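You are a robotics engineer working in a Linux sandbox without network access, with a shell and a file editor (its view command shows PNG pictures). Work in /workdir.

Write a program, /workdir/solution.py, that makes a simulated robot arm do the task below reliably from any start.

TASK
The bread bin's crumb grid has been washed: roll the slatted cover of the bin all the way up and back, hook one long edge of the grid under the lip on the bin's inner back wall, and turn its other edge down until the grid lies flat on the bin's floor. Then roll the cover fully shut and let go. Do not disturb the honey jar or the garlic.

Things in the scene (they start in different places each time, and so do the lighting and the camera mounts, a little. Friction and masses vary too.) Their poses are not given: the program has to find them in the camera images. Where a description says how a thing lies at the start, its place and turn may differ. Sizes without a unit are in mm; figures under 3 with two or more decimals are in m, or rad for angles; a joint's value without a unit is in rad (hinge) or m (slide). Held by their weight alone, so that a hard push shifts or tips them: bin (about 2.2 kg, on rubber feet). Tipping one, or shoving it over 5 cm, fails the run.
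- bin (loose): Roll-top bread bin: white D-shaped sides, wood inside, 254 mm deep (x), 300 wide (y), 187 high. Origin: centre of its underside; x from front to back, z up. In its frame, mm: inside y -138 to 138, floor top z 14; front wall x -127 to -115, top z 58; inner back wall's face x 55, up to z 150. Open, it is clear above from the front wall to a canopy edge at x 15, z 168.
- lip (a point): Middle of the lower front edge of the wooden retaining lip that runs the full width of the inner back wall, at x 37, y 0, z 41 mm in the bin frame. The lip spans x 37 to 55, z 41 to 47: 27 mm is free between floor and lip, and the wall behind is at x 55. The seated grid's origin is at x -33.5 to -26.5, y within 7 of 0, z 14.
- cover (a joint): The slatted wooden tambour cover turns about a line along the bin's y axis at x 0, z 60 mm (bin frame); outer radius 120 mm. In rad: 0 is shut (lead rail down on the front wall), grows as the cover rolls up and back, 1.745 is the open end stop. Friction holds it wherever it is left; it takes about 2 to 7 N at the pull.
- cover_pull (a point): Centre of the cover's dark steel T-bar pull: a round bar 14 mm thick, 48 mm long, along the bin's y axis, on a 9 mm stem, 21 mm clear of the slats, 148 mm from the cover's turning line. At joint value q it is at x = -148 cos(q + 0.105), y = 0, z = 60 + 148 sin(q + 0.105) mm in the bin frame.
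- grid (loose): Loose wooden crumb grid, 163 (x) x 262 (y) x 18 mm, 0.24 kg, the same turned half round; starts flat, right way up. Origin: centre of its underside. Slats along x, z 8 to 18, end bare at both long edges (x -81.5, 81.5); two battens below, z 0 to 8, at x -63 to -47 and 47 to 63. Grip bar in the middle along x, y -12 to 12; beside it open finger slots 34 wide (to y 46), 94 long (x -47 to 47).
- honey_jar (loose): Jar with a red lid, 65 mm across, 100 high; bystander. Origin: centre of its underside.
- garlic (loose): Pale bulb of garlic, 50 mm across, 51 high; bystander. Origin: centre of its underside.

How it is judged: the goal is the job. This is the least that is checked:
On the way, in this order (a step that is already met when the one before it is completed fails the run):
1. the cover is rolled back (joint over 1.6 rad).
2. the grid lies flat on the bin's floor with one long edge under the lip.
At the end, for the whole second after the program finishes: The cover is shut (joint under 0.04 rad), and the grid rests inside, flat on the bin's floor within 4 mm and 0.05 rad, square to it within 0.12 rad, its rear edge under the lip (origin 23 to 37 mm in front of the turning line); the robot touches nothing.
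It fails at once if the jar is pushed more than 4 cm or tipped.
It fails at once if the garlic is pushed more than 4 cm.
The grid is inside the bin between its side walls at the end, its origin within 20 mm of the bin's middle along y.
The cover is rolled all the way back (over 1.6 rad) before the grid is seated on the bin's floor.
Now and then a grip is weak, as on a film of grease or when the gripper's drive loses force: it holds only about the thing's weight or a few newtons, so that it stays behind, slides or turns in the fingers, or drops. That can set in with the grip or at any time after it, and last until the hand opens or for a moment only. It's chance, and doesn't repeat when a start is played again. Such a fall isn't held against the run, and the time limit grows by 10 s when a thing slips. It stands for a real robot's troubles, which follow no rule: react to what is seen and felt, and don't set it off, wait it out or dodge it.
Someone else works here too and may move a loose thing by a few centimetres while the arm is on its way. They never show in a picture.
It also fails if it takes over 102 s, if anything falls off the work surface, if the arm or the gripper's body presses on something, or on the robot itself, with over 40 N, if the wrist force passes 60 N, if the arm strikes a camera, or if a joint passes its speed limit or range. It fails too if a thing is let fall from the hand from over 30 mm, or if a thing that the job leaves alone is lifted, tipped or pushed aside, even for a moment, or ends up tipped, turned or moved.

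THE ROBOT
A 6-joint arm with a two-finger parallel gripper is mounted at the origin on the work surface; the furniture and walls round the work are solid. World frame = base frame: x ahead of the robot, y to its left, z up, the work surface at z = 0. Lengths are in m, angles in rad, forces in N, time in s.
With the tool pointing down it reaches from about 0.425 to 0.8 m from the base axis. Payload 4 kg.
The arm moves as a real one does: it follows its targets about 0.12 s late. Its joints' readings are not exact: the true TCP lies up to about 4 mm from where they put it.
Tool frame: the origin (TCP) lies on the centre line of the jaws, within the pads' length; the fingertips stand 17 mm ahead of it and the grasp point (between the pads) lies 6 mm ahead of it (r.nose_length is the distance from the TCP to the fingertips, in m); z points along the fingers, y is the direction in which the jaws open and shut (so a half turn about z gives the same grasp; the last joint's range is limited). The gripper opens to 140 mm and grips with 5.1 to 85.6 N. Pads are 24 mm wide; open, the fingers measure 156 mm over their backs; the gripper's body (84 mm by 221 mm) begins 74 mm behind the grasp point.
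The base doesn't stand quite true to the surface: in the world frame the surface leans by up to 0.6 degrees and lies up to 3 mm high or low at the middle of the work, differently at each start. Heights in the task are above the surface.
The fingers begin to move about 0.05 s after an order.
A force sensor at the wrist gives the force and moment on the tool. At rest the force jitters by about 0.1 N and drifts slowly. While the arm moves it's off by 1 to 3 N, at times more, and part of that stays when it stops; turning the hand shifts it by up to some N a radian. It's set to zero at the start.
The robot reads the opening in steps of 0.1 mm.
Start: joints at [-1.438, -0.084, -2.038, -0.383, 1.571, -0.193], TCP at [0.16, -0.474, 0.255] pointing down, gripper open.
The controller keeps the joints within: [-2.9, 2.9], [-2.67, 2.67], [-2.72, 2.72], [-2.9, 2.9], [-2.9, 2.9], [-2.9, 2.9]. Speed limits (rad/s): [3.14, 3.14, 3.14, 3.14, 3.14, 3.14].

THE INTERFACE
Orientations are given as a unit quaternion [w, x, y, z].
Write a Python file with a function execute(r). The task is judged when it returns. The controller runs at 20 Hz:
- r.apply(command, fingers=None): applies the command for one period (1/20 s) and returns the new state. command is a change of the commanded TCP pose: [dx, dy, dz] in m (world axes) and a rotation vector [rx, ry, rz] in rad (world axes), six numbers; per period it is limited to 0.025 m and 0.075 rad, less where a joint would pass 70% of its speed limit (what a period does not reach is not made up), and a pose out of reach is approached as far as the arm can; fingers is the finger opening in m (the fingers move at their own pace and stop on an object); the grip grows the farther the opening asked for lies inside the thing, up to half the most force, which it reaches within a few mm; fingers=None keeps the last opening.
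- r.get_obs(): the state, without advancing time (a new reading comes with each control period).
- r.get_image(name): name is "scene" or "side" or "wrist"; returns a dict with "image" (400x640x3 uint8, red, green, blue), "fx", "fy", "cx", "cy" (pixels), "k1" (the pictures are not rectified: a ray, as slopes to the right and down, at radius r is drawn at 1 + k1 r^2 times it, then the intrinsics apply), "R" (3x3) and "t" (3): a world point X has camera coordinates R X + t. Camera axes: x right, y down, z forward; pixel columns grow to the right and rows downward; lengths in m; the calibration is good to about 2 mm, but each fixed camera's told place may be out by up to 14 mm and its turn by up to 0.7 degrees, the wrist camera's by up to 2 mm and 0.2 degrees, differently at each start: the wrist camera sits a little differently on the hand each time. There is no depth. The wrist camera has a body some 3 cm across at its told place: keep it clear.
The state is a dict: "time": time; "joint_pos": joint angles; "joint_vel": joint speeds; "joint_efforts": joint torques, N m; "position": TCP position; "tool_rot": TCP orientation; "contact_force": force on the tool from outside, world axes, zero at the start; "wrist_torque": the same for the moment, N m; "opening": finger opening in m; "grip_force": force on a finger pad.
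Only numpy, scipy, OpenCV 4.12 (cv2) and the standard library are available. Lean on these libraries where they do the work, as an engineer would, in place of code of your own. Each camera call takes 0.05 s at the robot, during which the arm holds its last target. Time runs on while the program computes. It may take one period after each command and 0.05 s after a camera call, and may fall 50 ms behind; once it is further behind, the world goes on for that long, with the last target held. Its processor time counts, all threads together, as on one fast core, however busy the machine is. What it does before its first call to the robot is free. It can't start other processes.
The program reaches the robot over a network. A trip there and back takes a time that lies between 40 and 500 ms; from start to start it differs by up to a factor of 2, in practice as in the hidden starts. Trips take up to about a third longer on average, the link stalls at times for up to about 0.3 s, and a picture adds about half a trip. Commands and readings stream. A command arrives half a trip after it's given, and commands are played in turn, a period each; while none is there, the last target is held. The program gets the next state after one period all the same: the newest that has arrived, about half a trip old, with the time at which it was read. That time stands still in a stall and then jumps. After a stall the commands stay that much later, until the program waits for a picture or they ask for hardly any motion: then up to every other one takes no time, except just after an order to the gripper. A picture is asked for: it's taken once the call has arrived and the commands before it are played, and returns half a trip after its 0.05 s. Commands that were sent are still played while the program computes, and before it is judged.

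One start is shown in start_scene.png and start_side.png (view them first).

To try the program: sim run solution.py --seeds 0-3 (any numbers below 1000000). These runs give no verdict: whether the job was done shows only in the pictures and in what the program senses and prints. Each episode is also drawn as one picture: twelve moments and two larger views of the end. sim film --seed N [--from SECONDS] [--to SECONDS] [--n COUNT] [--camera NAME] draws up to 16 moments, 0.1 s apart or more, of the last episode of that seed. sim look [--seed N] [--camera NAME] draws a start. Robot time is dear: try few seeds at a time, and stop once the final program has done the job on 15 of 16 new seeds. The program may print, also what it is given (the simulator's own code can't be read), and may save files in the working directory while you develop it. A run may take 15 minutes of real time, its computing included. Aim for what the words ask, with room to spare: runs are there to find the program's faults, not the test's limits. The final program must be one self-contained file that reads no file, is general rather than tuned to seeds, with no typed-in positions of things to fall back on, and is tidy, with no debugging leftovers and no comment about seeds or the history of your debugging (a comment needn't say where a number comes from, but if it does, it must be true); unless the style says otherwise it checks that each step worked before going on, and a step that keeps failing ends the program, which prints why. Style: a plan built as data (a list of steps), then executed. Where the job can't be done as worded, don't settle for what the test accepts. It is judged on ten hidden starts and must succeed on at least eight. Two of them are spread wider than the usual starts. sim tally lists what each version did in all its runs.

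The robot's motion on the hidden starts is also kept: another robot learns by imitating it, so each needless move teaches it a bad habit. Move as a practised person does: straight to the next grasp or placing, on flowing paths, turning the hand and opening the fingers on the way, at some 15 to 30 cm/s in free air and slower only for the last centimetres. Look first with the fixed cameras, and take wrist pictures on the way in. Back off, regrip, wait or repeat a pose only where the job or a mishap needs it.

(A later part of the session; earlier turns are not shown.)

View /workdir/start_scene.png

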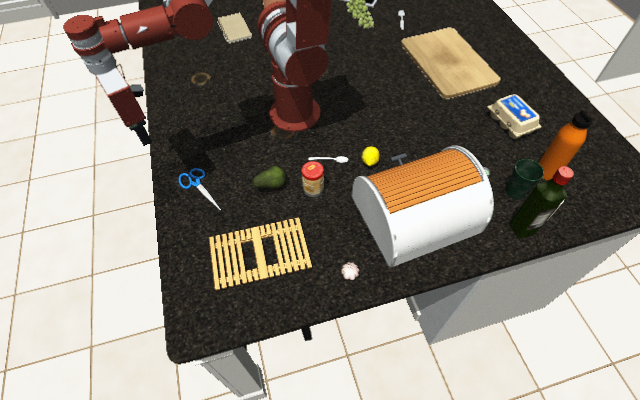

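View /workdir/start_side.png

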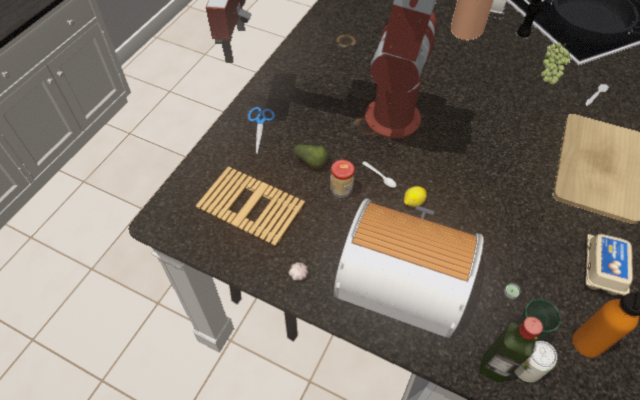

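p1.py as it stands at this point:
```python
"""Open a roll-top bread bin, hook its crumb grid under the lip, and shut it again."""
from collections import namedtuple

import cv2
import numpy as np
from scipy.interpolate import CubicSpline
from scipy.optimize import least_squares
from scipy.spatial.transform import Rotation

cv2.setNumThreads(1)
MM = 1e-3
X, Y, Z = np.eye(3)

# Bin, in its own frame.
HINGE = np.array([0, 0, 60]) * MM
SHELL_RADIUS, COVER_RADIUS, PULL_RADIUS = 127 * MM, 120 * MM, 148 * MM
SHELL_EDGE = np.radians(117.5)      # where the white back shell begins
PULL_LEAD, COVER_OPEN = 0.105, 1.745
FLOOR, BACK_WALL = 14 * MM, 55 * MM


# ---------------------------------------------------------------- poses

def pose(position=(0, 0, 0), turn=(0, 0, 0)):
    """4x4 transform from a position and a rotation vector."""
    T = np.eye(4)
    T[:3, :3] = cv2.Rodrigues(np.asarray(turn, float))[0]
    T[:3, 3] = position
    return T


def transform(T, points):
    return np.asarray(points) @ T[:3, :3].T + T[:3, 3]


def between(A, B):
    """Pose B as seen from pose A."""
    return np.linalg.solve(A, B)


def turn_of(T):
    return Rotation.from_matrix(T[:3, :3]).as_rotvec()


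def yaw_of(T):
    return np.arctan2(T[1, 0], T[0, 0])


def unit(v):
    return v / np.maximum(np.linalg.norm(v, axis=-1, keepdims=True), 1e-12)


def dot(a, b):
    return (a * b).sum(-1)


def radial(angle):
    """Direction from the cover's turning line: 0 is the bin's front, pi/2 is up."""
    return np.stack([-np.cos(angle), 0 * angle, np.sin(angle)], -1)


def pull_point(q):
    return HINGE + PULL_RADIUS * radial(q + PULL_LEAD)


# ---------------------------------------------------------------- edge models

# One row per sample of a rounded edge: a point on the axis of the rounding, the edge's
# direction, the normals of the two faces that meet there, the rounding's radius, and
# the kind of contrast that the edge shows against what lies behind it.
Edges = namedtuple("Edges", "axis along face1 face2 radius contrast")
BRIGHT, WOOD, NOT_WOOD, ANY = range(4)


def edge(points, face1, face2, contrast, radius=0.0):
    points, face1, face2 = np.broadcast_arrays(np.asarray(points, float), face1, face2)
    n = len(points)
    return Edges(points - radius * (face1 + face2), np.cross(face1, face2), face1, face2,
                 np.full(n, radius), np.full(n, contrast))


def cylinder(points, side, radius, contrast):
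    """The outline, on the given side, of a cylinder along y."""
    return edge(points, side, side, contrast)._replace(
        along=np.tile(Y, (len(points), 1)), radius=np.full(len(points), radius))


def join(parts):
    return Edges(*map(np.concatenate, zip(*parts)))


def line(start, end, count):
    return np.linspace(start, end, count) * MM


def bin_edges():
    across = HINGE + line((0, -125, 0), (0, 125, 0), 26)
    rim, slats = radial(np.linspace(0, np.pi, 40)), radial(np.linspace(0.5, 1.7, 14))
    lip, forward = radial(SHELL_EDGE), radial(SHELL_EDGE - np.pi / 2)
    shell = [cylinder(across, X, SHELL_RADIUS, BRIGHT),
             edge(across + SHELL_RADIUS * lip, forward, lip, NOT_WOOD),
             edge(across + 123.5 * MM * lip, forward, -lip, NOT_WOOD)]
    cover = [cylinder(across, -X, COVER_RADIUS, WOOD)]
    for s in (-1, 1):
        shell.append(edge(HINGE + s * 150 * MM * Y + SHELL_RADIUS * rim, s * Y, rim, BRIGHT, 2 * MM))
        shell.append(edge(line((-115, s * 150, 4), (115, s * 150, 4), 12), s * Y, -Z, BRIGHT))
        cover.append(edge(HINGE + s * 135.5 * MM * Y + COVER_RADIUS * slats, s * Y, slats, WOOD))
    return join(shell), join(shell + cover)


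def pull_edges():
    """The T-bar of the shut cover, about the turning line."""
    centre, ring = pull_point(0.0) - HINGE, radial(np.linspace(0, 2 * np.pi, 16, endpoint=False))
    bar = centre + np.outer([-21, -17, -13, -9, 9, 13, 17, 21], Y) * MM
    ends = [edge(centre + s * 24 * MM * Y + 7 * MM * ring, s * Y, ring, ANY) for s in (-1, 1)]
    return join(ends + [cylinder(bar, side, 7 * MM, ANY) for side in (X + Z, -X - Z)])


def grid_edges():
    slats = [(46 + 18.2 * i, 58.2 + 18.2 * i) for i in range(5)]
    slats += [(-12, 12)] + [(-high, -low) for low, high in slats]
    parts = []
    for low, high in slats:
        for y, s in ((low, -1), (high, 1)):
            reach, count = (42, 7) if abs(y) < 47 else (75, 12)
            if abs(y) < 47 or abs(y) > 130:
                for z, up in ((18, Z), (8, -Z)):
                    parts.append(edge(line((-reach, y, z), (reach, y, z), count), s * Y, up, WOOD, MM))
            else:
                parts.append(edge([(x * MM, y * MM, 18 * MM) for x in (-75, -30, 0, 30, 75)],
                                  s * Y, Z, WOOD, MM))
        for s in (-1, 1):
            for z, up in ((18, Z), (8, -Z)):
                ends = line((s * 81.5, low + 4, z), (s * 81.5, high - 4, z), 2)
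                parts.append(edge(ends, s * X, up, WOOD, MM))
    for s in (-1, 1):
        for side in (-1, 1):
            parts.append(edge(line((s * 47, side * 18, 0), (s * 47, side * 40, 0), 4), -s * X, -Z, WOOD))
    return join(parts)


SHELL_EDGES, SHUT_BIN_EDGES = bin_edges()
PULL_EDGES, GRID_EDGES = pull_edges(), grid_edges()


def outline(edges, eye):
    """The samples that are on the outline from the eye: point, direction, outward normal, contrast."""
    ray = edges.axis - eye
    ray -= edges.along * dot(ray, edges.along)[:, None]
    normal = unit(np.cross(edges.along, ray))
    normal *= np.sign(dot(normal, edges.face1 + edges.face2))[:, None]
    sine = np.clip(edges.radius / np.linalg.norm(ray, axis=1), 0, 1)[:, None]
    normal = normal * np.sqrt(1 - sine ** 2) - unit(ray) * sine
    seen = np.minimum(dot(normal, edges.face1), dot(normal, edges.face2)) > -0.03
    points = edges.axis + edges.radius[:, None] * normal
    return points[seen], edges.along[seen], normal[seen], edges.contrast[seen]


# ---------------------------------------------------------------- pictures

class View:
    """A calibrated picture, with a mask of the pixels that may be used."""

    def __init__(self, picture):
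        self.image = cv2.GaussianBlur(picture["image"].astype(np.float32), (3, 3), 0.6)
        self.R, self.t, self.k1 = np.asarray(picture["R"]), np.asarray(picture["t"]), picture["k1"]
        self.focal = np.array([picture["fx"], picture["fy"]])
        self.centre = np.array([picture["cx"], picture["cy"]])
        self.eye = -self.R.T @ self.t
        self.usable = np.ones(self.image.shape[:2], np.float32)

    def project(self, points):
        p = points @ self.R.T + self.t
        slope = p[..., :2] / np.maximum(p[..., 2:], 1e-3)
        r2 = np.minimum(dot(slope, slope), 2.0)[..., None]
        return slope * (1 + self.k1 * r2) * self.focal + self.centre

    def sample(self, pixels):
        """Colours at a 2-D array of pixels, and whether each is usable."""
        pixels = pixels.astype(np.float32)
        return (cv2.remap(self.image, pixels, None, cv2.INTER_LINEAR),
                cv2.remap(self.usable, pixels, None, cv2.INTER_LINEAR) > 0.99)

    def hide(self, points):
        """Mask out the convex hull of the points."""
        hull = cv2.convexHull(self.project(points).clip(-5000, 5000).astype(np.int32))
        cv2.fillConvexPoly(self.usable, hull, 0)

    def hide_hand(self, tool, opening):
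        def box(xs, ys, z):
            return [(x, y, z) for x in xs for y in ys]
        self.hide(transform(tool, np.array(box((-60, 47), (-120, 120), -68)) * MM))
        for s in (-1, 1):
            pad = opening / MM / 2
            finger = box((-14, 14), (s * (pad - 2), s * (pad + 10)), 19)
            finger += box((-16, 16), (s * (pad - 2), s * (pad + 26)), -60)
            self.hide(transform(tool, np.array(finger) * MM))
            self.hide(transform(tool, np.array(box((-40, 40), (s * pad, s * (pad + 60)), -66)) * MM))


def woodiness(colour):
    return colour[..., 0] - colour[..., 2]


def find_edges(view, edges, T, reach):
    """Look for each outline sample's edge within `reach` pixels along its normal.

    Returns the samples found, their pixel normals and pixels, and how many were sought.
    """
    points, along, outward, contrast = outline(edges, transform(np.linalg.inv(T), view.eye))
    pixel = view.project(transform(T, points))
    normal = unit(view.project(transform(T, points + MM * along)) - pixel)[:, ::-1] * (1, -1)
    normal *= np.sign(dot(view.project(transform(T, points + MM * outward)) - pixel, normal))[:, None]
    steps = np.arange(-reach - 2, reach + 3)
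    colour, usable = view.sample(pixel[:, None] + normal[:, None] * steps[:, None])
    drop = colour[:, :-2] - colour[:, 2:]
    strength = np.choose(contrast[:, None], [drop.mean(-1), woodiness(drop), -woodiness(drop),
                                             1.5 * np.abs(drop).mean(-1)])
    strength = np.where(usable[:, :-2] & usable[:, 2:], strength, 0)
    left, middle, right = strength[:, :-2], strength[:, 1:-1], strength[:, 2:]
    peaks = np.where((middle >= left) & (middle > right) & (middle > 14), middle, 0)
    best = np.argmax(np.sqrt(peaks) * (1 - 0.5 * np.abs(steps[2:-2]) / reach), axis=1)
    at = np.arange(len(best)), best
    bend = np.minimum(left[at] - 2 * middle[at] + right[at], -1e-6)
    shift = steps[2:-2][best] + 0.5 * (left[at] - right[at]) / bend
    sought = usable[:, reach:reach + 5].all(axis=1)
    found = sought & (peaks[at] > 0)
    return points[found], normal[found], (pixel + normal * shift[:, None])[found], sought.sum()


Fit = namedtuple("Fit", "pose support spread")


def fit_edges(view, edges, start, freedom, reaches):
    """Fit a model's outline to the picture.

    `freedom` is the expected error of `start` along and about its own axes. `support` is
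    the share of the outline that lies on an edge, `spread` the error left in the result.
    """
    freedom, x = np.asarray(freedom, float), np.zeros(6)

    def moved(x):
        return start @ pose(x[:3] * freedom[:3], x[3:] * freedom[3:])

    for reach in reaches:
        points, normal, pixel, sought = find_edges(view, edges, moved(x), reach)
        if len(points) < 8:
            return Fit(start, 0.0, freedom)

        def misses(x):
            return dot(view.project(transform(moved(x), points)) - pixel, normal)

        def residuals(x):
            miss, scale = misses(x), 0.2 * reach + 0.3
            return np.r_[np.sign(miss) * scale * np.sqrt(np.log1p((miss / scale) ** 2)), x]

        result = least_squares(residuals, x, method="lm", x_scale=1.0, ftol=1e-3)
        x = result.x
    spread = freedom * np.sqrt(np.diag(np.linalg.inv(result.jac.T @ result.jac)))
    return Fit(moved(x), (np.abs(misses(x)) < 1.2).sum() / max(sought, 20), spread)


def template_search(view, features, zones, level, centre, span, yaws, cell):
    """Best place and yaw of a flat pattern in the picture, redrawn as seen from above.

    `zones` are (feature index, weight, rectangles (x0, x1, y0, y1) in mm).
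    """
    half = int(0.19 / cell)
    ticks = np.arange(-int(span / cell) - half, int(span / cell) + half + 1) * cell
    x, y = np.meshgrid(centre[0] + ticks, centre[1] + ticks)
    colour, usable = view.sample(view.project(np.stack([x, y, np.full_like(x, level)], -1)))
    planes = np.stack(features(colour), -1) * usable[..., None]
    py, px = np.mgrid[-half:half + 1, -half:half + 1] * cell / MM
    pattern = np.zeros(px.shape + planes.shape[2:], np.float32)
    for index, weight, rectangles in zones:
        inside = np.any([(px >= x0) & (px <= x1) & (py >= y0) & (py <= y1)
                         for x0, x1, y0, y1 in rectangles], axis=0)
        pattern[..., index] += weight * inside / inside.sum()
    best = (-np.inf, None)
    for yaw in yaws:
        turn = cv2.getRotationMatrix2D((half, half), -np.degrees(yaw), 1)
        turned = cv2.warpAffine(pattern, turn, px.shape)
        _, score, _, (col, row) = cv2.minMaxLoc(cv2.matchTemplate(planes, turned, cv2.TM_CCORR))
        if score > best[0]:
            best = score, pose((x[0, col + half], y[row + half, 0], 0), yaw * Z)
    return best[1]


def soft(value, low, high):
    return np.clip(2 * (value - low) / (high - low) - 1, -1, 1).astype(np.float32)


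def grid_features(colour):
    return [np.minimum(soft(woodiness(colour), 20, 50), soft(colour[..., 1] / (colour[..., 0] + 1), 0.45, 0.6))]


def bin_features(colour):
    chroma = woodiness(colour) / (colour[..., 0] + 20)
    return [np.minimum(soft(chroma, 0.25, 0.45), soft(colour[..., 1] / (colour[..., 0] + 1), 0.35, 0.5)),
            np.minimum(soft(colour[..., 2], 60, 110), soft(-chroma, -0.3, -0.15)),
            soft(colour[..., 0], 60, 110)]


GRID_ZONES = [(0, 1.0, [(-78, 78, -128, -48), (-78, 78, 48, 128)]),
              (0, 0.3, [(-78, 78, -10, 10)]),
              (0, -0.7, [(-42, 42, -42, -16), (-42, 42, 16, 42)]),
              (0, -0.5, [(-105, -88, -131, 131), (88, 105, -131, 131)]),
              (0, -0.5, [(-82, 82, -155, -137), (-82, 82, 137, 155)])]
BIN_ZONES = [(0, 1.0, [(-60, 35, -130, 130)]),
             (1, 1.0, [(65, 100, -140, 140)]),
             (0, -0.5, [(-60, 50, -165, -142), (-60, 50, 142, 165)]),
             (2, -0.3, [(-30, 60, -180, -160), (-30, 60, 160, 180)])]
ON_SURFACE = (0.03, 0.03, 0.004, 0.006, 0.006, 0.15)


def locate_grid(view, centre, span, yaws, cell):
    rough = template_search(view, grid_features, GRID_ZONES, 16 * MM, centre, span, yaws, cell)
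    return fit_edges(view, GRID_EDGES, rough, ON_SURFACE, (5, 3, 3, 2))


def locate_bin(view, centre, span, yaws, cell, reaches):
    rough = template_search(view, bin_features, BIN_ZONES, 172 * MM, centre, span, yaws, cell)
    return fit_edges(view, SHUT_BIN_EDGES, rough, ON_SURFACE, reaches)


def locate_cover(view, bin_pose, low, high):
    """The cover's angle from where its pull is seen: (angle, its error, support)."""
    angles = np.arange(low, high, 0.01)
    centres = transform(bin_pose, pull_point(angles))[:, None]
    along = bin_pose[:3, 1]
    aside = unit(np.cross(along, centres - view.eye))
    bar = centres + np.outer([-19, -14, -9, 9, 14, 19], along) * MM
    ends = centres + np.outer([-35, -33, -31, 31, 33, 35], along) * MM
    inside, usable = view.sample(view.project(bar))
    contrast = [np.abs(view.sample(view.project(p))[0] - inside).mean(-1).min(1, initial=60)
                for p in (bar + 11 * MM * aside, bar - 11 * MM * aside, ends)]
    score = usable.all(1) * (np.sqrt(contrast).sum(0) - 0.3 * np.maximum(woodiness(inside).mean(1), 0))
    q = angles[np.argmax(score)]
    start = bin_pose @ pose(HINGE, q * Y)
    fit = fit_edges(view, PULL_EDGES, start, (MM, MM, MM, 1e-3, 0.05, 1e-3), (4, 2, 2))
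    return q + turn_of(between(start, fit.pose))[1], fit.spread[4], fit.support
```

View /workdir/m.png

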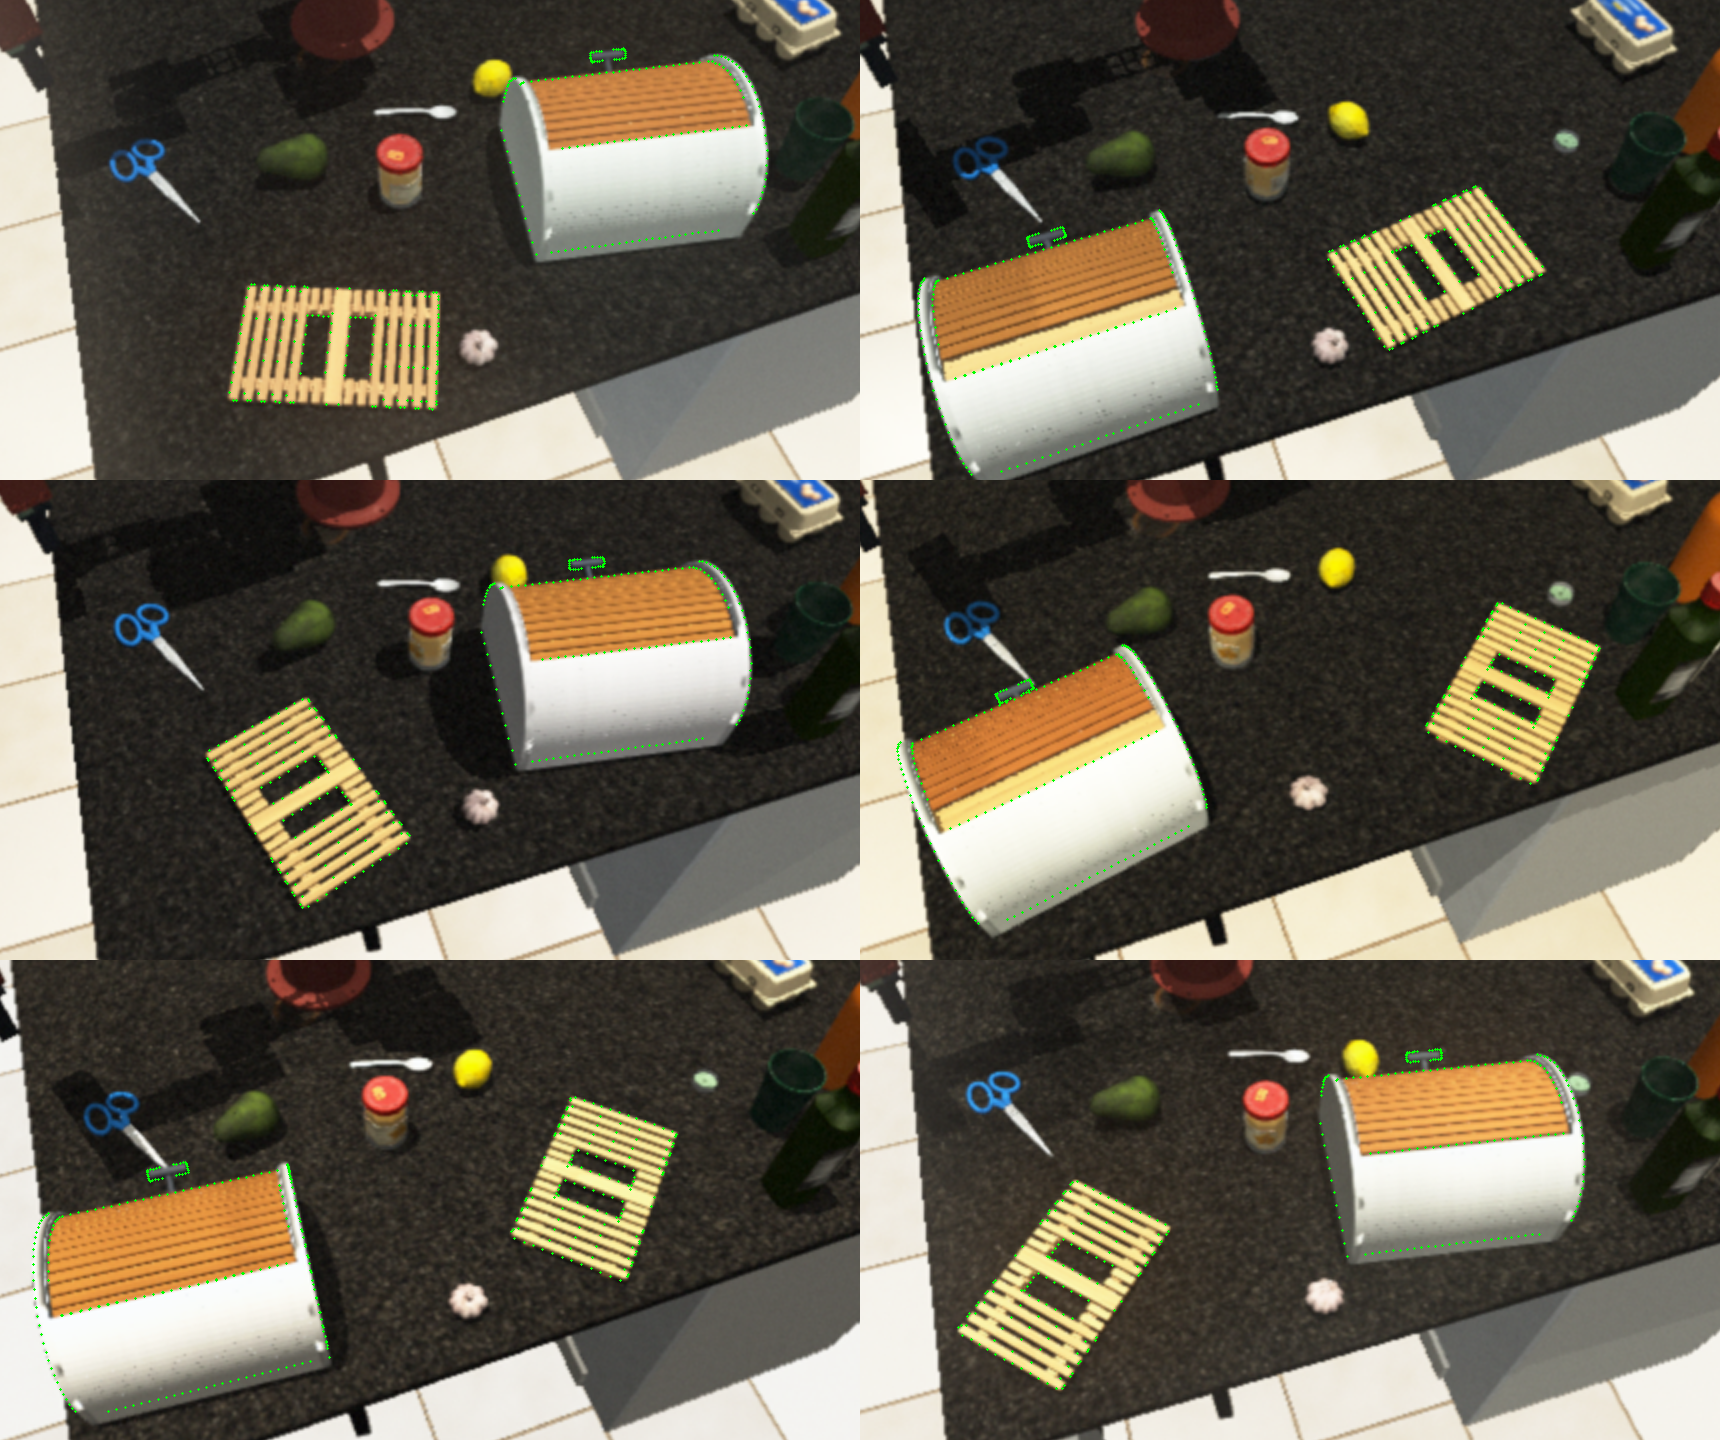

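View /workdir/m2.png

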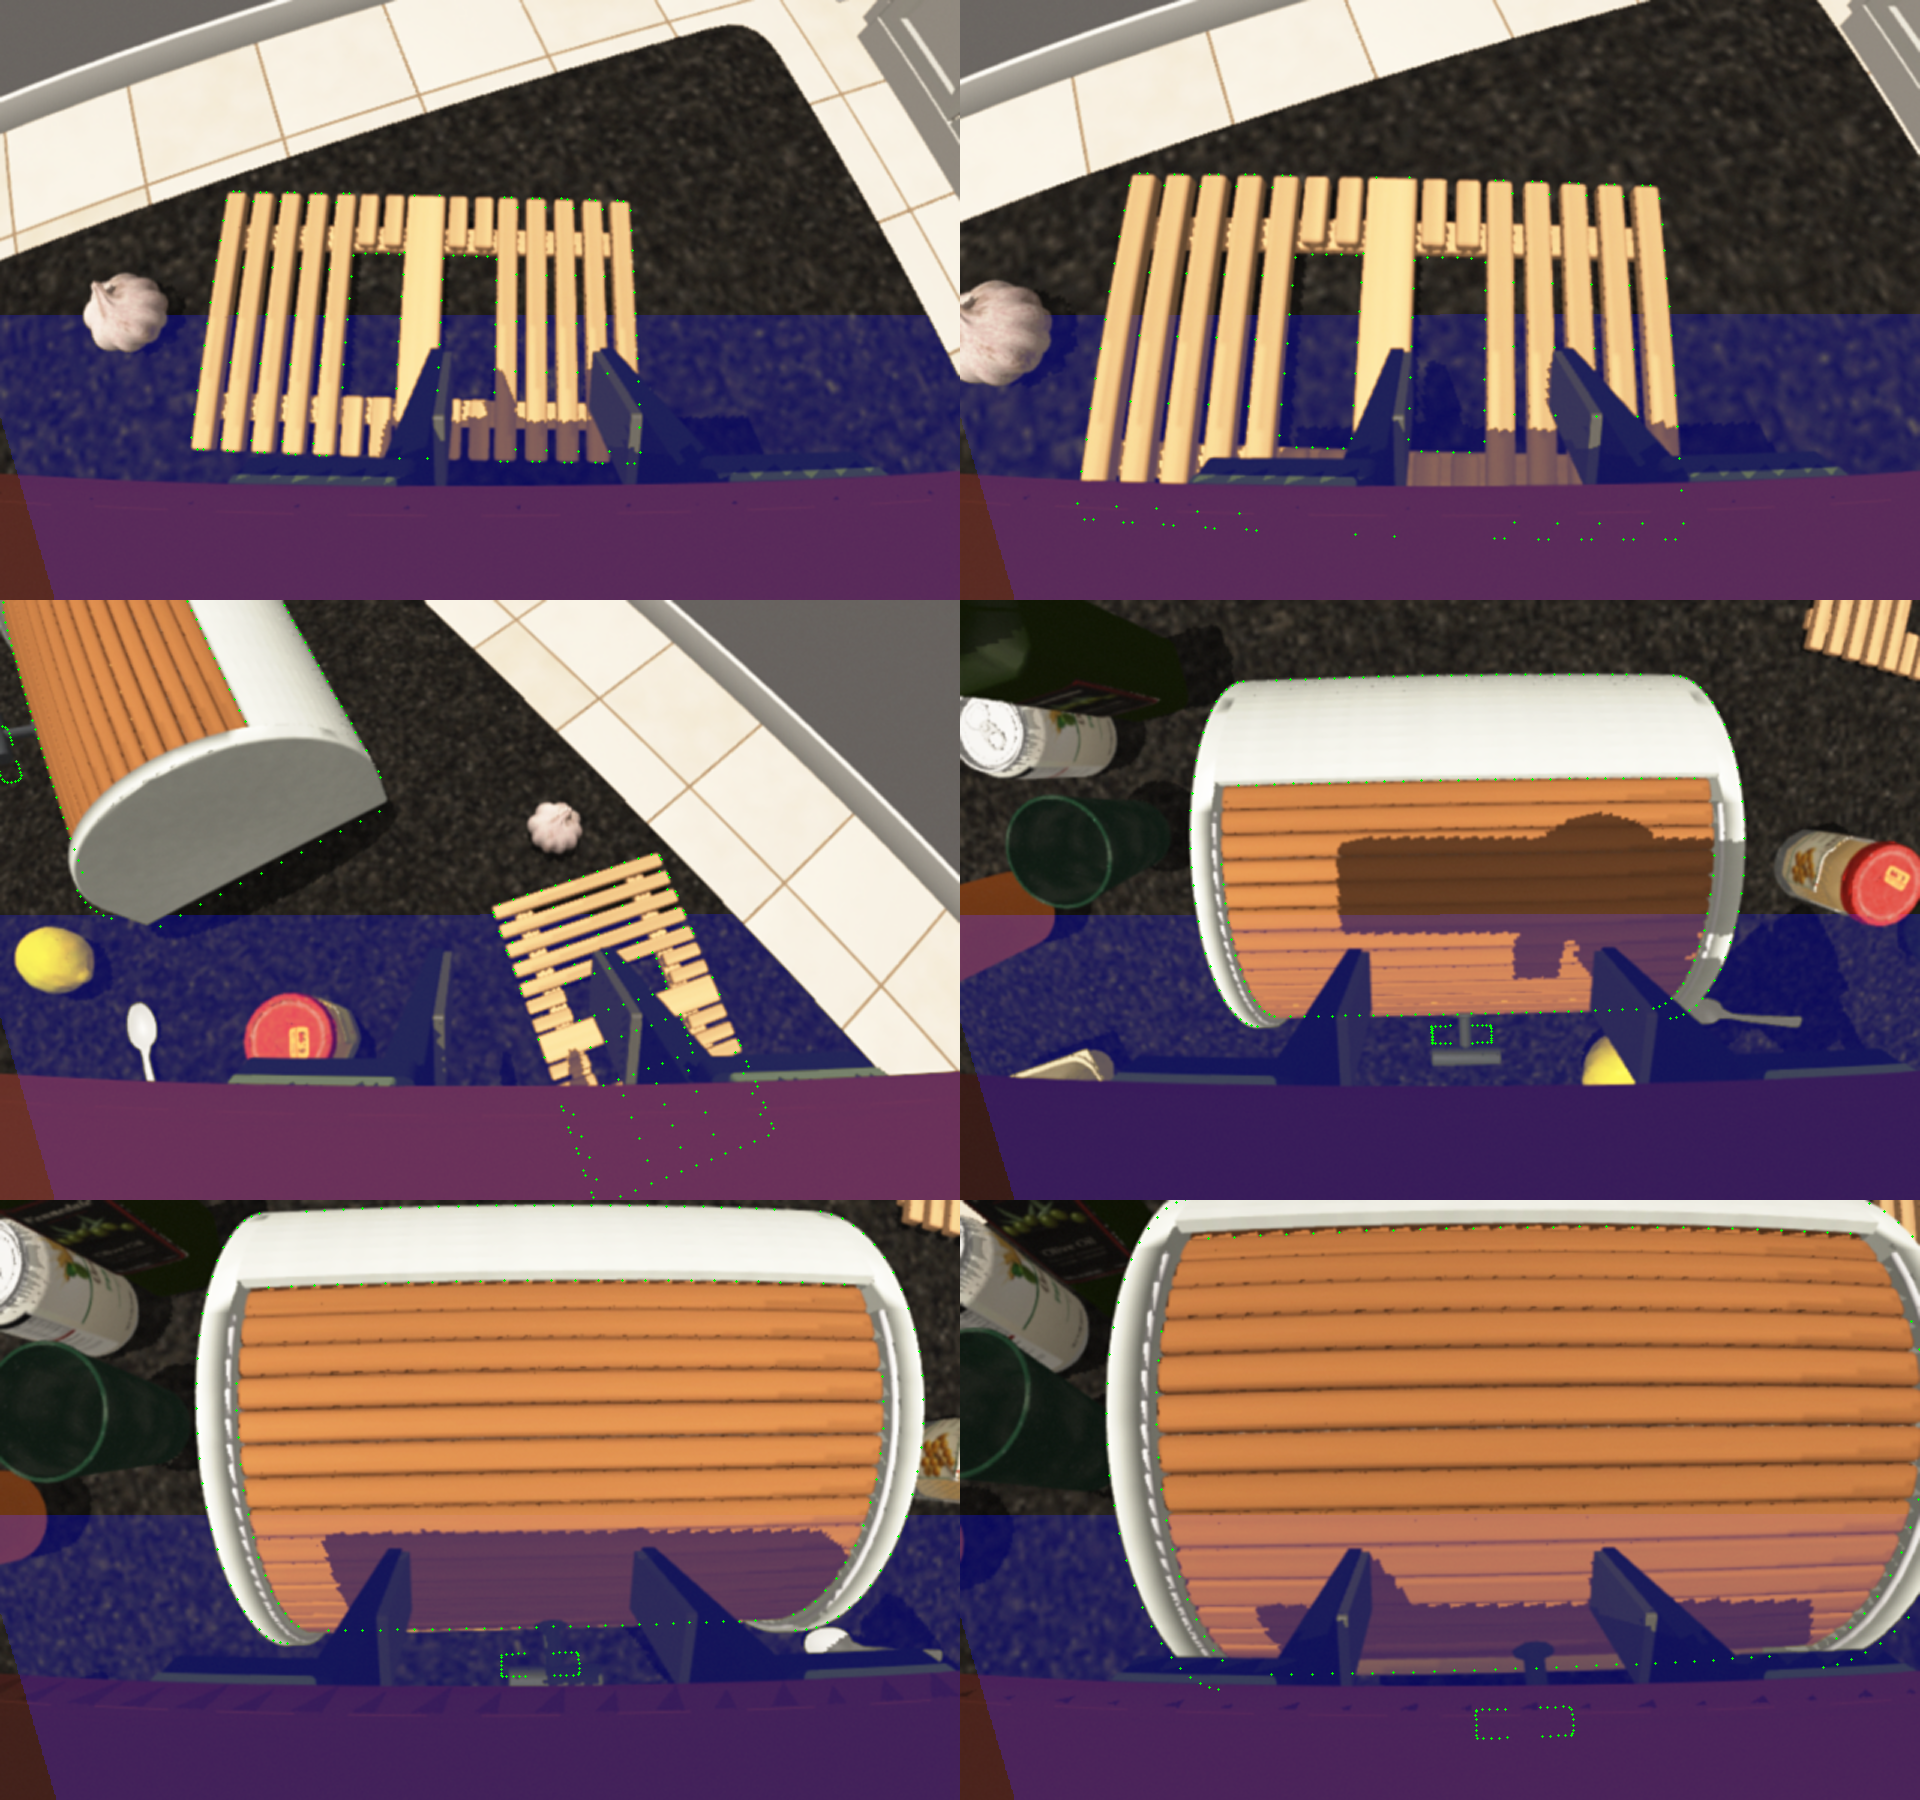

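```bash
cd /workdir; python3 - <<'E'
s=open('p1.py').read()
s=s.replace('''def cylinder(points, side, radius, contrast):
    """The outline, on the given side, of a cylinder along y."""
    return edge(points, side, side, contrast)._replace(''','''def cylinder(points, face1, face2, radius, contrast):
    """The part of a cylinder along y that lies between two normals."""
    return edge(points, face1, face2, contrast)._replace(''')
s=s.replace("cylinder(across, X, SHELL_RADIUS, BRIGHT),","cylinder(across, X, Z, SHELL_RADIUS, BRIGHT),\n             edge(line((127, -125, 4), (127, 125, 4), 26), X, -Z, BRIGHT),")
s=s.replace("cylinder(across, -X, COVER","cylinder(across, -X, Z, COVER").replace("cylinder(bar, side, 7 * MM, ANY) for side in (X + Z, -X - Z)","cylinder(bar, side, side, 7 * MM, ANY) for side in (X, -X)")
s=s.replace("box((-60, 47), (-120, 120), -68)","box((-60, 16), (-150, 150), -68)").replace("box((-40, 40), (s * pad, s * (pad + 60)), -66)","box((-40, 19), (s * pad, s * (pad + 70)), -62)")
open('p1.py','w').write(s)
E
cat > p2.py <<'E'


# ---------------------------------------------------------------- the arm

PERIOD = 0.05
GRASP_AHEAD = 6 * MM
FAST, BRISK, SLOW = 0.28, 0.15, 0.05    # m/s
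TURN_RATE = 1.0                         # rad/s
BLEND = 9                               # periods over which corners and speed changes are rounded


class StepFailed(Exception):
    pass


def hand(point, lean=0.0):
    """Tool pose with its grasp point at `point`, jaws along y, the wrist leant towards -x."""
    return pose(point, -lean * Y) @ pose(turn=np.pi * X) @ pose(-GRASP_AHEAD * Z)


def blend(A, B, shares):
    """Poses on the straight way from A to B."""
    turn = turn_of(between(A, B))
    poses = np.array([A @ pose(turn=s * turn) for s in shares])
    poses[:, :3, 3] = A[:3, 3] + np.outer(shares, B[:3, 3] - A[:3, 3])
    return poses


def swing(A, B, speed):
    """Waypoints from A to B that keep the straight line's distance from the base from shrinking."""
    poses = blend(A, B, np.linspace(0, 1, 13)[1:])
    nearest = min(np.hypot(*A[:2, 3]), np.hypot(*B[:2, 3]))
    poses[:, :2, 3] *= np.maximum(nearest / np.hypot(poses[:, 0, 3], poses[:, 1, 3]), 1)[:, None]
    return [(T, speed) for T in poses]


def trajectory(start, waypoints):
    """One pose per period through (pose, speed) waypoints, with the corners rounded."""
    poses = np.array([start] + [T for T, _ in waypoints])
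    turns = Rotation.from_matrix(poses[:, :3, :3])
    lengths = np.linalg.norm(np.diff(poses[:, :3, 3], axis=0), axis=1)
    durations = np.maximum(lengths / [speed for _, speed in waypoints],
                           (turns[:-1].inv() * turns[1:]).magnitude() / TURN_RATE)
    knots = np.r_[0, np.cumsum(durations + 1e-6)]
    times = np.linspace(0, knots[-1], int(np.ceil(knots[-1] / PERIOD)) + 1)
    times = np.pad(times, BLEND - 1, mode="edge")
    positions = make_interp_spline(knots, poses[:, :3, 3], k=1)(times)
    window = np.hanning(BLEND + 2)[1:-1]
    window /= window.sum()
    path = np.tile(np.eye(4), (len(times) - BLEND + 1, 1, 1))
    path[:, :3, 3] = sliding_window_view(positions, BLEND, axis=0) @ window
    matrices = sliding_window_view(Slerp(knots, turns)(times).as_matrix(), BLEND, axis=0) @ window
    path[:, :3, :3] = Rotation.from_matrix(matrices).as_matrix()
    return path[1:]


class Arm:
    """Streams smooth paths to the robot and keeps track of the commanded pose."""

    def __init__(self, robot):
        self.robot = robot
        self.state = robot.get_obs()
        self.target = self.tool

    @property
    def tool(self):
        turn = Rotation.from_quat(self.state["tool_rot"], scalar_first=True)
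        return pose(self.state["position"], turn.as_rotvec())

    @property
    def force(self):
        return np.asarray(self.state["contact_force"])

    @property
    def opening(self):
        return self.state["opening"]

    def step(self, target, fingers=None):
        change = np.r_[target[:3, 3] - self.target[:3, 3], turn_of(target @ np.linalg.inv(self.target))]
        self.state = self.robot.apply(change, fingers)
        self.target = target

    def hold(self, periods, fingers=None):
        for _ in range(periods):
            self.step(self.target, fingers)

    def move(self, waypoints, fingers=None, stop=None):
        """Follow the waypoints. Returns False if `stop()` cut the move short."""
        for target in trajectory(self.target, waypoints):
            self.step(target, fingers)
            if stop and stop():
                return False
        return True

    def set_fingers(self, opening):
        """Move the fingers, and wait until they are there or have stopped on something."""
        self.hold(3, opening)
        for _ in range(40):
            before = self.state
            self.hold(1)
            stalled = (self.state["time"] > before["time"] and self.state["grip_force"] > 2
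                       and abs(self.opening - before["opening"]) < 0.3 * MM)
            if abs(self.opening - opening) < 1.5 * MM or (stalled and opening < self.opening):
                return

    def look(self):
        """A wrist picture with the arm at rest, the hand masked out."""
        self.hold(3)
        view = View(self.robot.get_image("wrist"))
        self.state = self.robot.get_obs()
        view.hide_hand(self.tool, self.opening)
        return view
E
sed -i 's/from scipy.interpolate import CubicSpline/from numpy.lib.stride_tricks import sliding_window_view\nfrom scipy.interpolate import make_interp_spline/; s/import Rotation$/import Rotation, Slerp/' p1.py
cat > rec.py <<'E'


import pickle as _pk, time as _tm
class _Rec:
    def __init__(s,r): s.r=r; s.log=[]; s.pics=[]; s.nose_length=r.nose_length
    def get_obs(s): return s.r.get_obs()
    def apply(s,c,fingers=None):
        o=s.r.apply(c,fingers); s.log.append(dict(o,cmd=np.array(c),fingers=fingers)); return o
    def get_image(s,n):
        c=s.r.get_image(n); s.pics.append(dict(c,name=n,obs=s.r.get_obs())); return c
_execute=execute
def execute(r):
    rr=_Rec(r)
    try: _execute(rr)
    finally:
        f='d/run_%d.pkl'%(_tm.time_ns()//1000%10**10); print('saved',f); _pk.dump((rr.log,rr.pics),open(f,'wb'))
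E
cat > x1.py <<'E'

def sh(n,f): print(n,(f.pose[:3,3]*1e3).round(1),np.degrees(turn_of(f.pose)).round(2),round(f.support,2))
def execute(r):
    np.set_printoptions(precision=3,suppress=True)
    a=Arm(r); v=View(r.get_image('scene'))
    g=locate_grid(v,(.5,0),.5,np.radians(np.arange(0,180,7.5)),.007);sh('g',g)
    b=locate_bin(v,(.5,0),.5,np.radians(np.arange(-90,91,10)),.012,(10,6,3,2));sh('b',b)
    q=locate_cover(v,b.pose,-.05,.7);print(q);q=q[0]
    B=pose((*b.pose[:2,3],0),yaw_of(b.pose)*Z)
    a.move(swing(a.target,B@hand((-.135,0,.24)),FAST),.085)
    v=a.look();a.target=a.tool
    b=locate_bin(v,B[:2,3],.07,yaw_of(B)+np.radians(np.arange(-20,21,4)),.006,(20,10,5,3,2));sh('b',b);B=b.pose
    print(locate_cover(v,B,-.05,.7))
    P=pull_point(q)
    a.move([(B@hand(P+(-.005,0,.06)),BRISK)]);v=a.look();print(locate_cover(v,B,-.05,.7))
    a.move([(B@hand(P),SLOW*2)]);v=a.look();print(locate_cover(v,B,-.05,.7),a.force)
    a.set_fingers(.04);print(a.opening,a.state['grip_force'],a.force)
    print(a.move([(B@hand(pull_point(k)),.12) for k in np.linspace(q,1.74,30)],stop=lambda:np.linalg.norm(a.force)>25))
    v=a.look();print(locate_cover(v,B,1.3,1.8),a.force)
    a.set_fingers(.07)
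    a.move([(B@hand(pull_point(1.74)+(0,0,.04)),BRISK)]);v=a.look();print(locate_cover(v,B,1.3,1.8),a.force)
    a.move([(B@hand((-.085,0,.24),.09),BRISK)]);v=a.look();print(locate_cover(v,B,1.3,1.8),a.force)
    r.get_image('scene');r.get_image('side')
    for rad in (.5,.47,.44):
        T=pose(turn=.75*Z)@hand((rad,0,.04),.47)
        if rad==.5: a.move(swing(a.target,pose((0,0,.25))@T,FAST),.05)
        a.move([(T,BRISK if rad==.5 else .03)]);a.hold(6);print(rad,a.tool[:3,3]-T[:3,3],a.state['joint_pos'],a.state['joint_efforts'],a.force)
    r.get_image('scene');r.get_image('side')
    y=(yaw_of(g.pose)+np.pi/2)%np.pi-np.pi/2
    G=pose((*g.pose[:2,3],0),y*Z)
    a.move([(pose((.05,0,.1))@T,FAST),(G@hand((-.02,0,.11),.47),FAST)]);v=a.look()
    g=locate_grid(v,G[:2,3],.07,y+np.radians(np.arange(-24,25,3)),.004);sh('g',g);G=g.pose
    a.move([(G@hand((-.005,0,.04),.47),BRISK),(G@hand((-.005,0,.019),.47),SLOW)]);v=a.look();print(a.force)
    sh('g',fit_edges(v,GRID_EDGES,G,ON_SURFACE,(5,3,2)))
    a.set_fingers(.01);print(a.opening,a.state['grip_force'],a.force)
    H=between(a.tool,G)
    a.move([(pose((0,0,.08))@a.target,BRISK)]);v=a.look()
    f=fit_edges(v,GRID_EDGES,a.tool@H,(.005,.003,.005,.03,.1,.03),(8,5,3,2));sh('inhand',f._replace(pose=between(a.tool@H,f.pose)));print(f.spread,a.force)
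    H=between(a.tool,f.pose)
    T=B@pose((-.015,0,.225),np.radians(22)*Y)@pose((-.0815,0,-.018))@np.linalg.inv(H)
    U=a.target.copy();U[2,3]=T[2,3]
    a.move([(U,FAST)]+swing(U,T,FAST));v=a.look()
    f=fit_edges(v,GRID_EDGES,a.tool@H,(.005,.003,.005,.03,.1,.03),(8,5,3,2));sh('inhand',f._replace(pose=between(a.tool@H,f.pose)));print(f.spread,a.force)
    H=between(a.tool,f.pose)
    def at(x,z,t): return B@pose((x*MM,0,z*MM),np.radians(t)*Y)@pose((-.0815,0,-.018))@np.linalg.inv(H)
    st=lambda:np.linalg.norm(a.force)>20
    for w in [[(at(0,150,22),.1),(at(22,70,22),.1)],[(at(27,30,22),.05),(at(52,30,16),.05)],[(at(52,31,k),.04) for k in (12,8,4)]+[(at(51.5,32.5,0),.03)]]:
        ok=a.move(w,stop=st);v=a.look();print(ok,a.force)
        if not ok: return
    a.set_fingers(.05);a.look()
    a.move([(a.target@pose((0,0,-.07)),BRISK)]);a.look()
    a.move([(B@hand((-.05,0,.2),.2),BRISK)]);a.look()
    r.get_image('scene');r.get_image('side')
E
cat p1.py p2.py x1.py rec.py > dev.py; sim run dev.py --seeds 3
```

```text
seed 3: ran (41.41 s, 0.08 s of it while the program computed)
  peaks (forces smoothed over 0.04 s; joint_speed as a share of its limit): {'wrist_N': 21.61, 'joint_speed': 0.54}; upsets: ['grid was moved 25 mm at 14.0 s']
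  printed:
    g [582.9 201.8  -7.4] [-0.1  -0.25  9.09] 0.98
    b [ 566.2 -303.4   -9. ] [ 0.01 -0.34  2.06] 1.0
    (np.float64(0.05537443519468213), np.float64(0.020885773355945277), np.float64(0.78125))
    b [ 560.4 -300.7   -4. ] [-0.19  0.    2.08] 0.5
    (np.float64(0.6096889499603538), np.float64(0.012989527824444942), np.float64(0.4666666666666667))
    (np.float64(0.6900000000000001), np.float64(0.05), 0.0)
    (np.float64(-0.04201102307595037), np.float64(0.020672797112874487), np.float64(0.5)) [-0.28  -0.058 -1.249]
    0.047553 42.800275683403015 [-0.508 -0.516 -0.477]
    True
    (np.float64(1.7400000000000004), np.float64(0.05), 0.0) [-2.15   2.699 13.571]
    (np.float64(1.7184735429766405), np.float64(0.0068113145487338255), np.float64(0.9375)) [-0.501  0.155 -0.814]
    (np.float64(1.7659042478510087), np.float64(0.008202550389740347), np.float64(0.5)) [-0.686 -0.025 -0.977]
    0.5 [0.002 0.    0.   ] [ 0.499  1.054 -2.42  -2.363  1.683 -0.225] [  1.607 -38.663  -2.564  -7.114  -0.025   0.206] [-0.77  -0.06  -0.372]
    0.47 [ 0.001 -0.     0.   ] [ 0.478  1.113 -2.503 -2.5    1.692 -0.244] [ -1.219 -30.749  -4.847  -7.262   0.378  -0.167] [-0.693 -0.355 -0.709]
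    0.44 [ 0.001 -0.     0.   ] [ 0.453  1.203 -2.574 -2.659  1.704 -0.267] [ -1.203 -29.356  -7.758  -7.258   0.391  -0.183] [-0.271 -0.222 -0.679]
    g [568.1 228.9   0.3] [ 0.07 -0.07  8.95] 1.0
    [-0.543  0.029 -0.838]
    g [567.9 229.   -0.4] [ 0.06 -0.23  8.88] 0.91
    0.023474 42.8009694814682 [-0.333 -0.213 -0.762]
    inhand [-0.2  0.9 -0.9] [-0.01 -0.27 -0.04] 0.89
    [0.    0.    0.    0.003 0.006 0.002] [-0.215 -0.212 -3.15 ]
    inhand [-1.1  0.3 -2.9] [0.01 1.69 0.06] 0.92
    [0.    0.    0.    0.003 0.006 0.002] [-0.1   -0.045 -2.734]
    True [-0.99  -0.142 -3.199]
    True [-0.272  0.268 -3.232]
    True [ 5.227 -1.668 -2.214]
    saved d/run_5009615596.pkl
seed 3 drawn, picture: /workdir/pics/film_14_3.png
1 run
```

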